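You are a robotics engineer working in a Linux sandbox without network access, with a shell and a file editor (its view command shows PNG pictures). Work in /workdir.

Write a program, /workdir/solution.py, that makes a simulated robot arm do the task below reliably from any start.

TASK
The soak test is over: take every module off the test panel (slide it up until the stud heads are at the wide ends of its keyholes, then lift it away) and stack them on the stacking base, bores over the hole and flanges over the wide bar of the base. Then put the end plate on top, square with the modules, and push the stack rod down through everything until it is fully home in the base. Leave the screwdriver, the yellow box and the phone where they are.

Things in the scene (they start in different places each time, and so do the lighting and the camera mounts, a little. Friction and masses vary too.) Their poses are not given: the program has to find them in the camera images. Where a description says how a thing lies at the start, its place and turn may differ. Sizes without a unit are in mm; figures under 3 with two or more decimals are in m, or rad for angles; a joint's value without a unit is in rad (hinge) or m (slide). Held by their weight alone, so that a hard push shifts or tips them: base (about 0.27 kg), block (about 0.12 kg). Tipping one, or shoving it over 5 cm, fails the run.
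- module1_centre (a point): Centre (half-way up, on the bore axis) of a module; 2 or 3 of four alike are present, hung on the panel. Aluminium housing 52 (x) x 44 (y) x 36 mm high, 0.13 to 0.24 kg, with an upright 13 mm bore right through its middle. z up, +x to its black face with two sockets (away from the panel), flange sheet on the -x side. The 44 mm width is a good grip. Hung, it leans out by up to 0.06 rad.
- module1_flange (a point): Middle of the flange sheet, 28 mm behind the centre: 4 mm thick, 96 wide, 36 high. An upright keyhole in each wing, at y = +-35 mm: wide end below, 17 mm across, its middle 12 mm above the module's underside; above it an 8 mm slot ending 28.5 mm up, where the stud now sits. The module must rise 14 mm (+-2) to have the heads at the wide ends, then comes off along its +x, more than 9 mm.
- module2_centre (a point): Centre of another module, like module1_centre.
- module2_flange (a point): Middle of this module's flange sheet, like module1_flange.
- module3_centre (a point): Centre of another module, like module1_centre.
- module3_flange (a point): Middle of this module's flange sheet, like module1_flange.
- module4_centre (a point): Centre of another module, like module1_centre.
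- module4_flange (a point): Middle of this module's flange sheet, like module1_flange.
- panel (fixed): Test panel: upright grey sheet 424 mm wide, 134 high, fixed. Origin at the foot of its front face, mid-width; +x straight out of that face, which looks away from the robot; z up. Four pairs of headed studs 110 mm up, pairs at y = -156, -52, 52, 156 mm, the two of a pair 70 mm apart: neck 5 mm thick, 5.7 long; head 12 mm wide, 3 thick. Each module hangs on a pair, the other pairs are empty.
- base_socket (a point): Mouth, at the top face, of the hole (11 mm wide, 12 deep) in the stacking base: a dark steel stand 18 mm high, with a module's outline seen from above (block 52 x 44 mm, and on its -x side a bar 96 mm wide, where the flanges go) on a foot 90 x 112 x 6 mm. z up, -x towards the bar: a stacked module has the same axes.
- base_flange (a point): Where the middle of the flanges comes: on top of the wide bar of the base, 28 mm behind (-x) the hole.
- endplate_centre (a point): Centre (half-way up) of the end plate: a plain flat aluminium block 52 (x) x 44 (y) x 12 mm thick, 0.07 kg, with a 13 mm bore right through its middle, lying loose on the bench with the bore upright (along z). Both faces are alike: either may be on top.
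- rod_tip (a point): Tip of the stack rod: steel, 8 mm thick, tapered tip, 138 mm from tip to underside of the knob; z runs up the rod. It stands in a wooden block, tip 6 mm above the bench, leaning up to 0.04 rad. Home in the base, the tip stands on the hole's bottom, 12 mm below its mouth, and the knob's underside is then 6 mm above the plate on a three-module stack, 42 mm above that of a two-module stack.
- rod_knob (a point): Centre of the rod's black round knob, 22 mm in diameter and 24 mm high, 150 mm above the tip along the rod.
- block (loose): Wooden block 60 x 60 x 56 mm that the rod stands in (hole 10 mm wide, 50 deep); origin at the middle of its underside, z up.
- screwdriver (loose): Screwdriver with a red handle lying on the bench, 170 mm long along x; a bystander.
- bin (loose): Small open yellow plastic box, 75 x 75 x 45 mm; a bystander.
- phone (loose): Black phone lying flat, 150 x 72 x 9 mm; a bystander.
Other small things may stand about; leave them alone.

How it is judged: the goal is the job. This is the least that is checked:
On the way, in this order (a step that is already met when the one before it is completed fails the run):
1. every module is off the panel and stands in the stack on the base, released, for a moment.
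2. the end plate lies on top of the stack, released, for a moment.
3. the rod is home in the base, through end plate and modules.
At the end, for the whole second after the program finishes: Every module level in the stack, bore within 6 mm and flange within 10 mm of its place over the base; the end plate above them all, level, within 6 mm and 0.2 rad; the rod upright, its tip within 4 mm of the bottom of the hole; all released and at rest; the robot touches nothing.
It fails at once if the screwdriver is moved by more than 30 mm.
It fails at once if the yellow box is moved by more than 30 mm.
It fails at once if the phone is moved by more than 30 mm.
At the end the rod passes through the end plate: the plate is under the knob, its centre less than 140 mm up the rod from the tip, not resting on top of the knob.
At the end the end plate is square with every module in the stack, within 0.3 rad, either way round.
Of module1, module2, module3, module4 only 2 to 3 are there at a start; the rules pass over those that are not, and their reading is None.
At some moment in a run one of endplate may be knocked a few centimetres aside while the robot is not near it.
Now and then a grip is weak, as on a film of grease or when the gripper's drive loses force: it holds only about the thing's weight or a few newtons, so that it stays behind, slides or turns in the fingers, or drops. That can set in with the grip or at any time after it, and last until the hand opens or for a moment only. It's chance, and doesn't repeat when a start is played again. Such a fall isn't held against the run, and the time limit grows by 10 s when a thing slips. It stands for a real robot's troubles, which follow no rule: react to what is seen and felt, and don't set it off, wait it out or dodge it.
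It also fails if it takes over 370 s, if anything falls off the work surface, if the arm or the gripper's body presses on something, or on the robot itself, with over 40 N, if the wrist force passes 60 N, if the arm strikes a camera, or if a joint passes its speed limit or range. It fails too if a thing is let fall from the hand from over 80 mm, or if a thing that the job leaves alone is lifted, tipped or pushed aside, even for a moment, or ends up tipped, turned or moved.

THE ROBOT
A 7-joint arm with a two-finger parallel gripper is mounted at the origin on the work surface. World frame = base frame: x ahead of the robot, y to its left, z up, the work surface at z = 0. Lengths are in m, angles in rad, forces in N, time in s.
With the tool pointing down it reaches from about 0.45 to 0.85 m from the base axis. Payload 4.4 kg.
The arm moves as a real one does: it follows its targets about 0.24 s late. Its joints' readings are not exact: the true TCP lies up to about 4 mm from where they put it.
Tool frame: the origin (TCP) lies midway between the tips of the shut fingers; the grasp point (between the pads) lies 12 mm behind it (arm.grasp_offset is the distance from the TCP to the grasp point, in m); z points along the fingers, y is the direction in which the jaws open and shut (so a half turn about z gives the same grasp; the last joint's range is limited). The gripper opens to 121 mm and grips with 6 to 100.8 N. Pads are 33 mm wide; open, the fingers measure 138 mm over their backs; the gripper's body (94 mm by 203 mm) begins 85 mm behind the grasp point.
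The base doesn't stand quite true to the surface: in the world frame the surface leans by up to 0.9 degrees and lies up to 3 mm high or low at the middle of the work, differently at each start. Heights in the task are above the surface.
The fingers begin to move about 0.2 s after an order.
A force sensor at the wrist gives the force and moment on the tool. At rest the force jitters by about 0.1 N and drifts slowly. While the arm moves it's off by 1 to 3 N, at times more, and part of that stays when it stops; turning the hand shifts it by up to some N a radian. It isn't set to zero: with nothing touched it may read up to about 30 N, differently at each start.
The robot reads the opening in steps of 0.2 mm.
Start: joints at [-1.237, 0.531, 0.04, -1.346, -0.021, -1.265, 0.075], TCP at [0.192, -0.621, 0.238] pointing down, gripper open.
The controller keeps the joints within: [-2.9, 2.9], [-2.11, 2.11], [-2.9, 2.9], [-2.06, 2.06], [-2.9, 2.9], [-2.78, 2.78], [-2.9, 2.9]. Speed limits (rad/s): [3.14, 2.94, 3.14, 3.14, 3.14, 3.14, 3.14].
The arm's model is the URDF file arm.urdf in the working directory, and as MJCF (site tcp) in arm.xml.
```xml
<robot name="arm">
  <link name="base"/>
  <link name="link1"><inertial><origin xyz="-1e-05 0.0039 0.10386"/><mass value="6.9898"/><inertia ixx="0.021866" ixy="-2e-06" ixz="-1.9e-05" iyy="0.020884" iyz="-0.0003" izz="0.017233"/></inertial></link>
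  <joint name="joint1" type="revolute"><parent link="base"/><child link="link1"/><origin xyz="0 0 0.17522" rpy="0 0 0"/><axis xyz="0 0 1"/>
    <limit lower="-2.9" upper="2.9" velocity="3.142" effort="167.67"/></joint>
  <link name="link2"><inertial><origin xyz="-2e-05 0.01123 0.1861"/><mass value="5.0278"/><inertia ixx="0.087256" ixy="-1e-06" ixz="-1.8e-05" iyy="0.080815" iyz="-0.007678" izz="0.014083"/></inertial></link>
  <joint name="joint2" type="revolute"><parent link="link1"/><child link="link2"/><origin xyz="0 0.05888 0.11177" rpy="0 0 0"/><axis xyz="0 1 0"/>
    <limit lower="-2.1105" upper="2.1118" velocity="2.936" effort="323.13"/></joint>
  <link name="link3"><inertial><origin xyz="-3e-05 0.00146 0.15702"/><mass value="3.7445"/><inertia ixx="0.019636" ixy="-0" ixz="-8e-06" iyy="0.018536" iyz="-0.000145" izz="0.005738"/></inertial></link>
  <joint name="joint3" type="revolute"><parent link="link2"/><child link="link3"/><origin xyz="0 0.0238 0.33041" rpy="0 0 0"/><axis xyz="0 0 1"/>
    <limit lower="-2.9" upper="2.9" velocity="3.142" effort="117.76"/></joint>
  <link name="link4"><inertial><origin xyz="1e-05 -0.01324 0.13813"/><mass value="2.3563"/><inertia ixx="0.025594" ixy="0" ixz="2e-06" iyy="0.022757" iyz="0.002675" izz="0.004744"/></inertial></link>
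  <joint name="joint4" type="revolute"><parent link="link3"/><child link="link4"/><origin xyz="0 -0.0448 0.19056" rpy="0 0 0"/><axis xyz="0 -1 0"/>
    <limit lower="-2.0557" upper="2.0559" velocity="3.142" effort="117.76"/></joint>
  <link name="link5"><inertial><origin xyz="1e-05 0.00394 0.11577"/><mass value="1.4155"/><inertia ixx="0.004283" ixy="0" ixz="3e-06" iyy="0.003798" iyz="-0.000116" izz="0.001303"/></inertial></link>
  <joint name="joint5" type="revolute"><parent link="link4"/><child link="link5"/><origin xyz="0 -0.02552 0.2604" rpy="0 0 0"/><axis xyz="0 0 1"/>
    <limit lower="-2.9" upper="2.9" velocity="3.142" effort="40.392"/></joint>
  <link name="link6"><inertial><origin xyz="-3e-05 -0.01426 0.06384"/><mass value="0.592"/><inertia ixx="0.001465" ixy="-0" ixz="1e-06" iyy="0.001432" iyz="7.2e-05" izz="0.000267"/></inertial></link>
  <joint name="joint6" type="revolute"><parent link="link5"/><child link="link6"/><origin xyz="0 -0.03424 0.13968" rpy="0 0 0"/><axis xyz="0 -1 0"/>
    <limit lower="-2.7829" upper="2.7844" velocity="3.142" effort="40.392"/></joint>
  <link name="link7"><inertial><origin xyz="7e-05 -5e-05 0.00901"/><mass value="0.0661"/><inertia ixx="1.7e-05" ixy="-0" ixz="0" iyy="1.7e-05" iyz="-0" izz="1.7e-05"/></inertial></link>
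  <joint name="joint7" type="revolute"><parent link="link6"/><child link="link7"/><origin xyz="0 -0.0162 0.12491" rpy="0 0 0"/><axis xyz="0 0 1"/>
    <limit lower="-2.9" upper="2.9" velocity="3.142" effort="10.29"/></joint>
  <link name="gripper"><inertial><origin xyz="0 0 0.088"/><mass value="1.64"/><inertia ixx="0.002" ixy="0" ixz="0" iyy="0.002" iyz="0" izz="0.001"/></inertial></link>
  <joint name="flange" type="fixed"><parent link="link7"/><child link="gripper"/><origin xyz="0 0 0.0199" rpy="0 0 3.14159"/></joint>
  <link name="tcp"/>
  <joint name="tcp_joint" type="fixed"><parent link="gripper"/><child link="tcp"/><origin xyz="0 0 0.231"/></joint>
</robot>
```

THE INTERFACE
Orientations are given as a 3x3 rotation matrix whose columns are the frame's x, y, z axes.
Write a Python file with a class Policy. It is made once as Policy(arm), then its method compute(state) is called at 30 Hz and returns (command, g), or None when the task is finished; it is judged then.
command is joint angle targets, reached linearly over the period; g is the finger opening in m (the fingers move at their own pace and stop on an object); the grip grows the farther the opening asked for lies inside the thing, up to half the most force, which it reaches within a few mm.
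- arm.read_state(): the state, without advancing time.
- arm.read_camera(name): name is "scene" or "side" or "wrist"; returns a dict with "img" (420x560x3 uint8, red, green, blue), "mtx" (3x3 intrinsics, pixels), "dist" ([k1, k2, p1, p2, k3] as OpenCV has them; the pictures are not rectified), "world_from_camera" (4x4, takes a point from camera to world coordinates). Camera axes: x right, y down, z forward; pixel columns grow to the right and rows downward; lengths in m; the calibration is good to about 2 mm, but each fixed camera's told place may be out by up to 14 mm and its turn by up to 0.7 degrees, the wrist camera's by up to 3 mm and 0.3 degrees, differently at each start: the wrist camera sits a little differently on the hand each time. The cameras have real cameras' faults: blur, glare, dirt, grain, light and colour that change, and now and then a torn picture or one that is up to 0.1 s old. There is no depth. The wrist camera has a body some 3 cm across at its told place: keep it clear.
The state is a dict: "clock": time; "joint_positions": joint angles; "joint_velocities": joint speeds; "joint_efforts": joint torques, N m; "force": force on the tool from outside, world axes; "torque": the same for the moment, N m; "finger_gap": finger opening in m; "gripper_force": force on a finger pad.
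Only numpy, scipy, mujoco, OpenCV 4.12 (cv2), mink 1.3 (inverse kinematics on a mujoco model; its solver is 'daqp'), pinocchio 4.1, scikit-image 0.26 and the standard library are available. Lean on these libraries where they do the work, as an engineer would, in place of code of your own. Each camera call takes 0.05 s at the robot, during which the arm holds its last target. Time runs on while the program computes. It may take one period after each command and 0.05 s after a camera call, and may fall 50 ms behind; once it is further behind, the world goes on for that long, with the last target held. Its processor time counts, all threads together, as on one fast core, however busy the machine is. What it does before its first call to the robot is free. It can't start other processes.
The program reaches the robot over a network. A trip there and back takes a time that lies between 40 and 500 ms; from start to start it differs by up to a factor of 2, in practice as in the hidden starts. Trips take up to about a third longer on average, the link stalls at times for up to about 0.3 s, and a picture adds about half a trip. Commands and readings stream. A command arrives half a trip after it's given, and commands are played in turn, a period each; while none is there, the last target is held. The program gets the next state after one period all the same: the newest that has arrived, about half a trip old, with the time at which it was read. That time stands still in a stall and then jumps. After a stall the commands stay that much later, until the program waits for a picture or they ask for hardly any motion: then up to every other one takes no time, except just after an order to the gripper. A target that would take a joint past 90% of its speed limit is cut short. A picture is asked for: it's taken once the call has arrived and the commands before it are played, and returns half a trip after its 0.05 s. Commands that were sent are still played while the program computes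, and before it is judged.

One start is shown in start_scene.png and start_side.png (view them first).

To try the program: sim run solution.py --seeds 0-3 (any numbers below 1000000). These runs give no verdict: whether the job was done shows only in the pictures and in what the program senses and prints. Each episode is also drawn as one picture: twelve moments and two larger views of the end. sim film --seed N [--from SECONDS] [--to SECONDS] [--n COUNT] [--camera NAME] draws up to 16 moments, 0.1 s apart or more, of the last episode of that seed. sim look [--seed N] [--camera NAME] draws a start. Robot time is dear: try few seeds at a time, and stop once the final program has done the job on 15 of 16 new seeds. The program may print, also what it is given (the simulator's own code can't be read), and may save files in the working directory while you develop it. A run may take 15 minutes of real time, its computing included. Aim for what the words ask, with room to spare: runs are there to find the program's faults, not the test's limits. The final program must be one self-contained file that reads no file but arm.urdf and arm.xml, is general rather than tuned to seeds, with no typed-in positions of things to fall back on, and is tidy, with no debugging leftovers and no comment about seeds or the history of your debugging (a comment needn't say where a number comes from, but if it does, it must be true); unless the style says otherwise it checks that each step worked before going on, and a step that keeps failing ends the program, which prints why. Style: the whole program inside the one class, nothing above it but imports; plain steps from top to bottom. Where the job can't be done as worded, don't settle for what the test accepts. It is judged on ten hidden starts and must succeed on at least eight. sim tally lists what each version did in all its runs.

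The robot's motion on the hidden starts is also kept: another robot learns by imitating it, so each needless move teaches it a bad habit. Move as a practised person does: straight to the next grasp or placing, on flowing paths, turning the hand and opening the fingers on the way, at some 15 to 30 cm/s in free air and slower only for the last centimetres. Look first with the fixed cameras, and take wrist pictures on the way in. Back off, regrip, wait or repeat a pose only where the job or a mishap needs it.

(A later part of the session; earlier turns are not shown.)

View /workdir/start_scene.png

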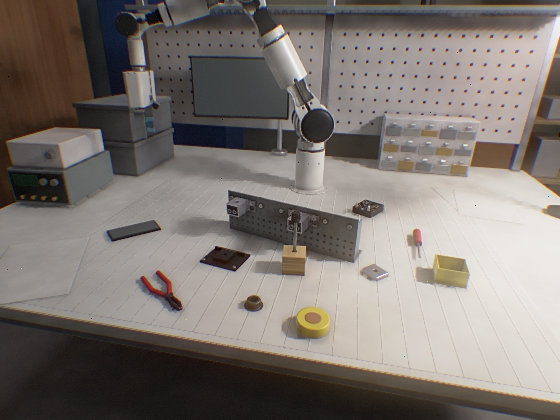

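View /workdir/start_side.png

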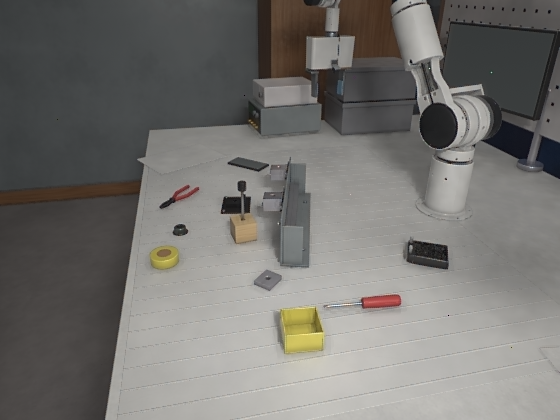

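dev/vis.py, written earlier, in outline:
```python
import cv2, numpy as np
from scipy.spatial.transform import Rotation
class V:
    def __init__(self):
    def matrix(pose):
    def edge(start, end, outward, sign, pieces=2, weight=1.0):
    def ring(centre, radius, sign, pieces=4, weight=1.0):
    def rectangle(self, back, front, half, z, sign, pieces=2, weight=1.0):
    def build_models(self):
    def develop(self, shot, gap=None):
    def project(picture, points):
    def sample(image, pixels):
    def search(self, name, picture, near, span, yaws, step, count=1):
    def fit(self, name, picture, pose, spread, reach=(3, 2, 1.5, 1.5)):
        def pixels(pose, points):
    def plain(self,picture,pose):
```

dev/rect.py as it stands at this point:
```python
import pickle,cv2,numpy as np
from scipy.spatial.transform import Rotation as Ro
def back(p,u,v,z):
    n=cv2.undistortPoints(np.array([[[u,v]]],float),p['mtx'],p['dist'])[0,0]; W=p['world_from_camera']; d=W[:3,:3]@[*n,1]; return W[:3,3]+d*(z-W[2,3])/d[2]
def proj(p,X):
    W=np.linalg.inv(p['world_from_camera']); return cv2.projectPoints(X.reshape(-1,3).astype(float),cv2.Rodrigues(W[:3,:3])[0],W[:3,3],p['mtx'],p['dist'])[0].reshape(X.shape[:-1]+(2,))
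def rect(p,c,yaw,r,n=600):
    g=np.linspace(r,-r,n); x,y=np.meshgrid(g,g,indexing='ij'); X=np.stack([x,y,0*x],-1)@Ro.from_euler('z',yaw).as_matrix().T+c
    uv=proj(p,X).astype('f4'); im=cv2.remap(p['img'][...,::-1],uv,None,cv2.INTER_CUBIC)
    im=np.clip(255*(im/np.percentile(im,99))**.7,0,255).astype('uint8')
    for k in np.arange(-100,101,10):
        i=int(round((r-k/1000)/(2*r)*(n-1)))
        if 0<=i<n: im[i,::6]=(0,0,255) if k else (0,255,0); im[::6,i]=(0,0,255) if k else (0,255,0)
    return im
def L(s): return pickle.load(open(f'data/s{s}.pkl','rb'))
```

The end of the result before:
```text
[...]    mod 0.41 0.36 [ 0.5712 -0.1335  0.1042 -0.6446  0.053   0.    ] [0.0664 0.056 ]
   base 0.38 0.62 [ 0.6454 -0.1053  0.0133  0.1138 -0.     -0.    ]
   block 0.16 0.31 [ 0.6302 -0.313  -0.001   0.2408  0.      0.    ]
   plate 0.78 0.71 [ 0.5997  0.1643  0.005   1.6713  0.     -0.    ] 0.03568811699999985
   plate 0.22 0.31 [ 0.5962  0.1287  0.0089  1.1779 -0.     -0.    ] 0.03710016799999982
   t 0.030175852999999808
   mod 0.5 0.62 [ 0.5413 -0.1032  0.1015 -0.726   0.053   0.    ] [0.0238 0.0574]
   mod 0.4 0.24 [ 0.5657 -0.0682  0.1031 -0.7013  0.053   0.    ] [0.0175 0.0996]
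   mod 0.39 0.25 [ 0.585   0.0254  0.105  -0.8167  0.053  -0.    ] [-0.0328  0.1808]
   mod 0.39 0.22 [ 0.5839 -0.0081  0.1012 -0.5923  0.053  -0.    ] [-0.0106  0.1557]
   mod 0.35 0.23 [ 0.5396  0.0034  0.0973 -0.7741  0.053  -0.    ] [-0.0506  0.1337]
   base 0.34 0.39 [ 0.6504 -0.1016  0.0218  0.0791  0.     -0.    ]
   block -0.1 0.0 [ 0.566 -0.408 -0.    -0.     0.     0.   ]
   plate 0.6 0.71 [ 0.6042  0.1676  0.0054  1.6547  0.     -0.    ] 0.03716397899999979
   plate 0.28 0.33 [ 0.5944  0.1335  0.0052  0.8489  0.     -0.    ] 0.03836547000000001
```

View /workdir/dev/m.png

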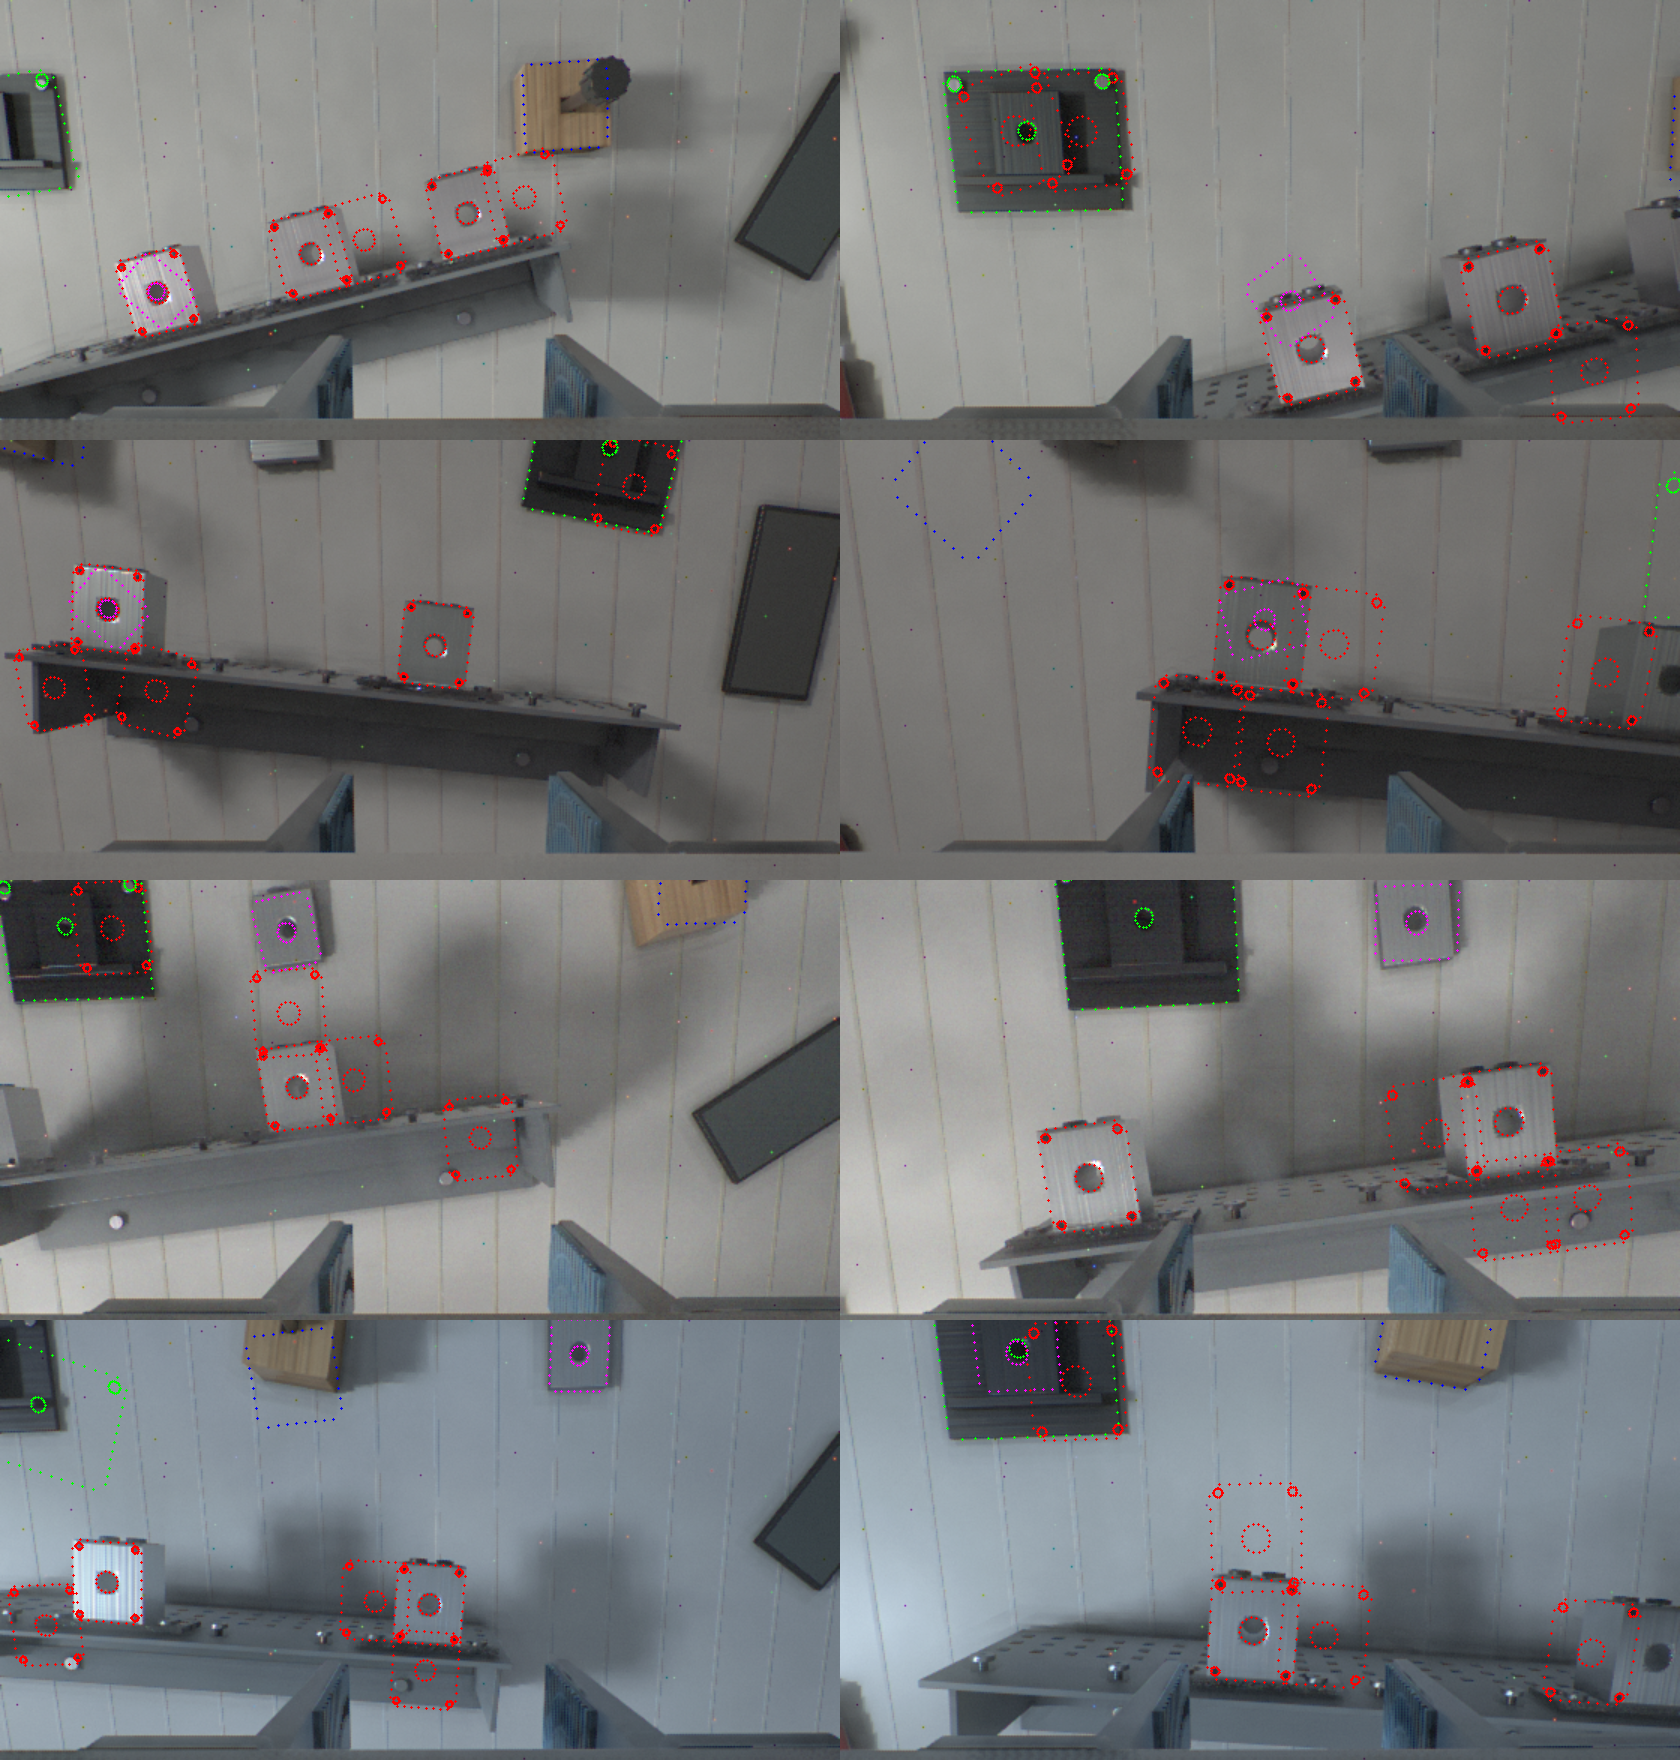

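```bash
cd /workdir; cat > dev/t3.py <<'E'
import sys,time; sys.path.insert(0,'dev')
from vis import *; from rect import L
import mujoco
np.set_printoptions(precision=4,suppress=True,linewidth=200)
v=V(); ims=[]
m=mujoco.MjModel.from_xml_path('arm.xml'); d=mujoco.MjData(m)
def fk(q):
    d.qpos[:]=q; mujoco.mj_kinematics(m,d); T=np.eye(4);T[:3,:3]=d.site_xmat[0].reshape(3,3);T[:3,3]=d.site_xpos[0]; return T
for s,pl in [(1,(.6,.06)),(2,(.6,-.05)),(3,(.55,-.1)),(10,(.525,-.154)),(11,(.6,.165))]:
    P=L(s)[0]; print(s)
    for sh in P[2:]:
        p=v.develop(sh,0.07); T=fk(sh['st']['joint_positions']); X=np.linalg.inv(T)@sh['world_from_camera']
        a,b=v.search('plate',p,(*pl,.006),(.04,.04),np.arange(0,3.1,.1),.002)[0]
        c,q=v.fit('plate',p,a,(.004,.004,.000,.1,0,0),(4,2,1.5,1.5))
        print(T[:3,3],X[:3,3],X[:2,2],'q',sh['q'],c[:4],round(q,2))
E
python dev/t3.py
```

```text
1
[ 0.192 -0.621  0.238] [ 0.0648 -0.0104 -0.2115] [-0.1986  0.0002] q [-1.2367  0.5319  0.0404 -1.3458 -0.0213 -1.265   0.0754] [ 0.56   0.02   0.006 -0.   ] 0.0
[ 0.62 -0.2   0.3 ] [ 0.0648 -0.0103 -0.2115] [-0.1986  0.0001] q [-0.2536  0.5128  0.     -1.2215 -0.     -1.4073 -0.2536] [0.5716 0.049  0.006  2.5606] 0.57
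[ 0.62   -0.0006  0.3   ] [ 0.0649 -0.01   -0.2115] [-0.1986  0.0001] q [ 0.0615  0.4506  0.     -1.322   0.     -1.3691  0.0615] [0.5755 0.0496 0.006  2.5516] 0.67
[0.62   0.1998 0.3   ] [ 0.0649 -0.0102 -0.2115] [-0.1986 -0.0001] q [ 0.3705  0.5128  0.     -1.2215  0.     -1.4073  0.3705] [0.5801 0.05   0.006  2.5593] 0.65
[0.6001 0.1    0.2101] [ 0.0649 -0.0106 -0.2116] [-0.1986  0.0002] q [ 0.2278  0.4822 -0.     -1.5075 -0.     -1.1519  0.2278] [0.5778 0.0509 0.006  2.58  ] 0.73
[ 0.6001 -0.0996  0.21  ] [ 0.0649 -0.0107 -0.2115] [-0.1986  0.0002] q [-0.1025  0.4822  0.     -1.5075 -0.     -1.1519 -0.1025] [0.5734 0.0501 0.006  2.5452] 0.66
2
[ 0.1921 -0.621   0.2385] [ 0.0649 -0.0104 -0.2115] [-0.1986  0.0001] q [-1.2367  0.5312  0.0404 -1.3458 -0.0213 -1.265   0.0754] [ 0.56  -0.09   0.006 -0.   ] 0.0
[ 0.62 -0.2   0.3 ] [ 0.0648 -0.0103 -0.2115] [-0.1986  0.0001] q [-0.2536  0.5128 -0.     -1.2215 -0.     -1.4073 -0.2536] [ 0.5786 -0.0722  0.006   0.0549] 0.55
[ 0.62   -0.0006  0.3001] [ 0.0649 -0.0101 -0.2115] [-0.1987  0.0002] q [ 0.0615  0.4506 -0.     -1.322   0.     -1.3691  0.0615] [ 0.5823 -0.0712  0.006  -0.021 ] 0.61
[0.62   0.1998 0.3   ] [ 0.0649 -0.0101 -0.2116] [-0.1986 -0.0001] q [ 0.3705  0.5128 -0.     -1.2215  0.     -1.4073  0.3705] [ 0.5861 -0.0718  0.006   0.0694] 0.61
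[0.6    0.0999 0.2101] [ 0.0649 -0.0107 -0.2116] [-0.1985  0.0002] q [ 0.2278  0.4822  0.     -1.5075 -0.     -1.1519  0.2278] [ 0.5839 -0.0706  0.006   0.0707] 0.58
[ 0.6001 -0.0996  0.21  ] [ 0.0649 -0.0107 -0.2115] [-0.1986  0.0002] q [-0.1025  0.4822  0.     -1.5075 -0.     -1.1519 -0.1025] [ 0.5806 -0.0708  0.006   0.0681] 0.58
3
[ 0.1921 -0.621   0.2385] [ 0.0649 -0.0104 -0.2115] [-0.1986  0.0001] q [-1.2367  0.5312  0.0404 -1.3458 -0.0212 -1.265   0.0754] [ 0.51  -0.14   0.006 -0.   ] 0.0
[ 0.62 -0.2   0.3 ] [ 0.0648 -0.0103 -0.2115] [-0.1985  0.0001] q [-0.2536  0.5128 -0.     -1.2215 -0.     -1.4073 -0.2536] [ 0.5703 -0.1023  0.006   0.7591] 0.12
[ 0.62   -0.0005  0.3   ] [ 0.0649 -0.0097 -0.2115] [-0.1986  0.0001] q [ 0.0615  0.4506 -0.     -1.322   0.     -1.3691  0.0615] [ 0.5735 -0.0894  0.006   0.7153] 0.23
[0.6201 0.1997 0.3   ] [ 0.0649 -0.0102 -0.2116] [-0.1986 -0.0002] q [ 0.3705  0.5128 -0.     -1.2215  0.     -1.4073  0.3705] [ 0.5571 -0.0991  0.006   0.034 ] 0.35
[0.6    0.0999 0.2101] [ 0.0649 -0.0107 -0.2116] [-0.1986  0.0002] q [ 0.2278  0.4822 -0.     -1.5075 -0.     -1.1519  0.2278] [ 0.5539 -0.0987  0.006   0.0547] 0.48
[ 0.6001 -0.0996  0.21  ] [ 0.0649 -0.0108 -0.2115] [-0.1985  0.0003] q [-0.1025  0.4822  0.     -1.5075 -0.     -1.1519 -0.1025] [ 0.5491 -0.0992  0.006   0.0841] 0.48
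10
[ 0.45   -0.1201  0.3   ] [ 0.0647 -0.0101 -0.2115] [-0.1986 -0.0002] q [-0.1787  0.1624  0.     -1.727   0.     -1.2523 -0.1787] [ 0.5221 -0.1543  0.006   2.698 ] 0.68
[0.4701 0.0797 0.2101] [ 0.0649 -0.0095 -0.2119] [-0.1982  0.0003] q [ 0.2486  0.2558  0.     -1.8536 -0.     -1.0322  0.2486] [ 0.5268 -0.1534  0.006   2.6544] 0.47
11
[ 0.4499 -0.1201  0.3   ] [ 0.0648 -0.0102 -0.2115] [-0.1986  0.    ] q [-0.1787  0.1624 -0.     -1.727   0.     -1.2523 -0.1787] [0.5995 0.1637 0.006  1.6718] 0.72
[0.4701 0.0794 0.2101] [ 0.0649 -0.01   -0.2117] [-0.1983  0.0003] q [ 0.2486  0.2558  0.     -1.8536 -0.     -1.0322  0.2486] [0.6041 0.1675 0.006  1.6568] 0.71
```

```bash
cd /workdir; cat > dev/t4.py <<'E'
import sys,time; sys.path.insert(0,'dev')
from vis import *; from rect import *
exec(open('dev/t3.py').read().split('for s,pl')[0].split('import mujoco')[1].join(['import mujoco','']))
# direction of bench lines, and slope of the body's edge
for s in (1,2,3,5,10):
    P=L(s)[0]; out=[]
    for sh in P[2:]:
        T=fk(sh['st']['joint_positions'])
        g=cv2.GaussianBlur(cv2.undistort(sh['img'],sh['mtx'],sh['dist']).mean(2),(0,0),1)
        e=np.abs(np.diff(g[280:300],axis=0)); cols=np.arange(230,370); r=[np.argmax(e[:,c]) for c in cols]
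        x,y=np.meshgrid(T[0,3]+np.arange(0.03,0.17,.001),T[1,3]+np.arange(-.2,.2,.0005),indexing='ij')
        im=cv2.remap(sh['img'].mean(2).astype('f4'),proj(sh,np.stack([x,y,0*x],-1)).astype('f4'),None,cv2.INTER_CUBIC)
        im=np.clip(im-cv2.GaussianBlur(im,(0,0),4),-4,4); A=np.arange(-.06,.06,.001)
        sc=[cv2.warpAffine(im,np.float32([[1,-2*a,0],[0,1,0]]),im.shape[::-1]).mean(0).std() for a in A]
        out.append((round(float(A[np.argmax(sc)]),3)))
    print(s,out)
ims=[]
for s,k in [(1,2),(2,2),(3,2),(2,4)]:
    sh=dict(L(s)[0][k]); T=fk(sh['st']['joint_positions'])@np.diag([1,-1,-1,1.]); sh['world_from_camera']=np.linalg.inv(T)@sh['world_from_camera']
    g=sh['st']['finger_gap']/2
    ims+=[rect(sh,np.array([0,g,0]),0,.025,450),rect(sh,np.array([0,-g,0]),0,.025,450)]
cv2.imwrite('dev/m.png',np.vstack([np.hstack(ims[i:i+4]) for i in range(0,8,4)]))
E
python dev/t4.py
```

View /workdir/dev/m.png

```text
1 [0.012, 0.014, 0.015, 0.015, 0.016, 0.015]
2 [0.011, 0.012, 0.012, 0.011, 0.012, 0.012]
3 [0.016, 0.013, 0.013, 0.014, 0.012, 0.013]
5 [0.011, 0.012]
10 [0.015, 0.015]
```

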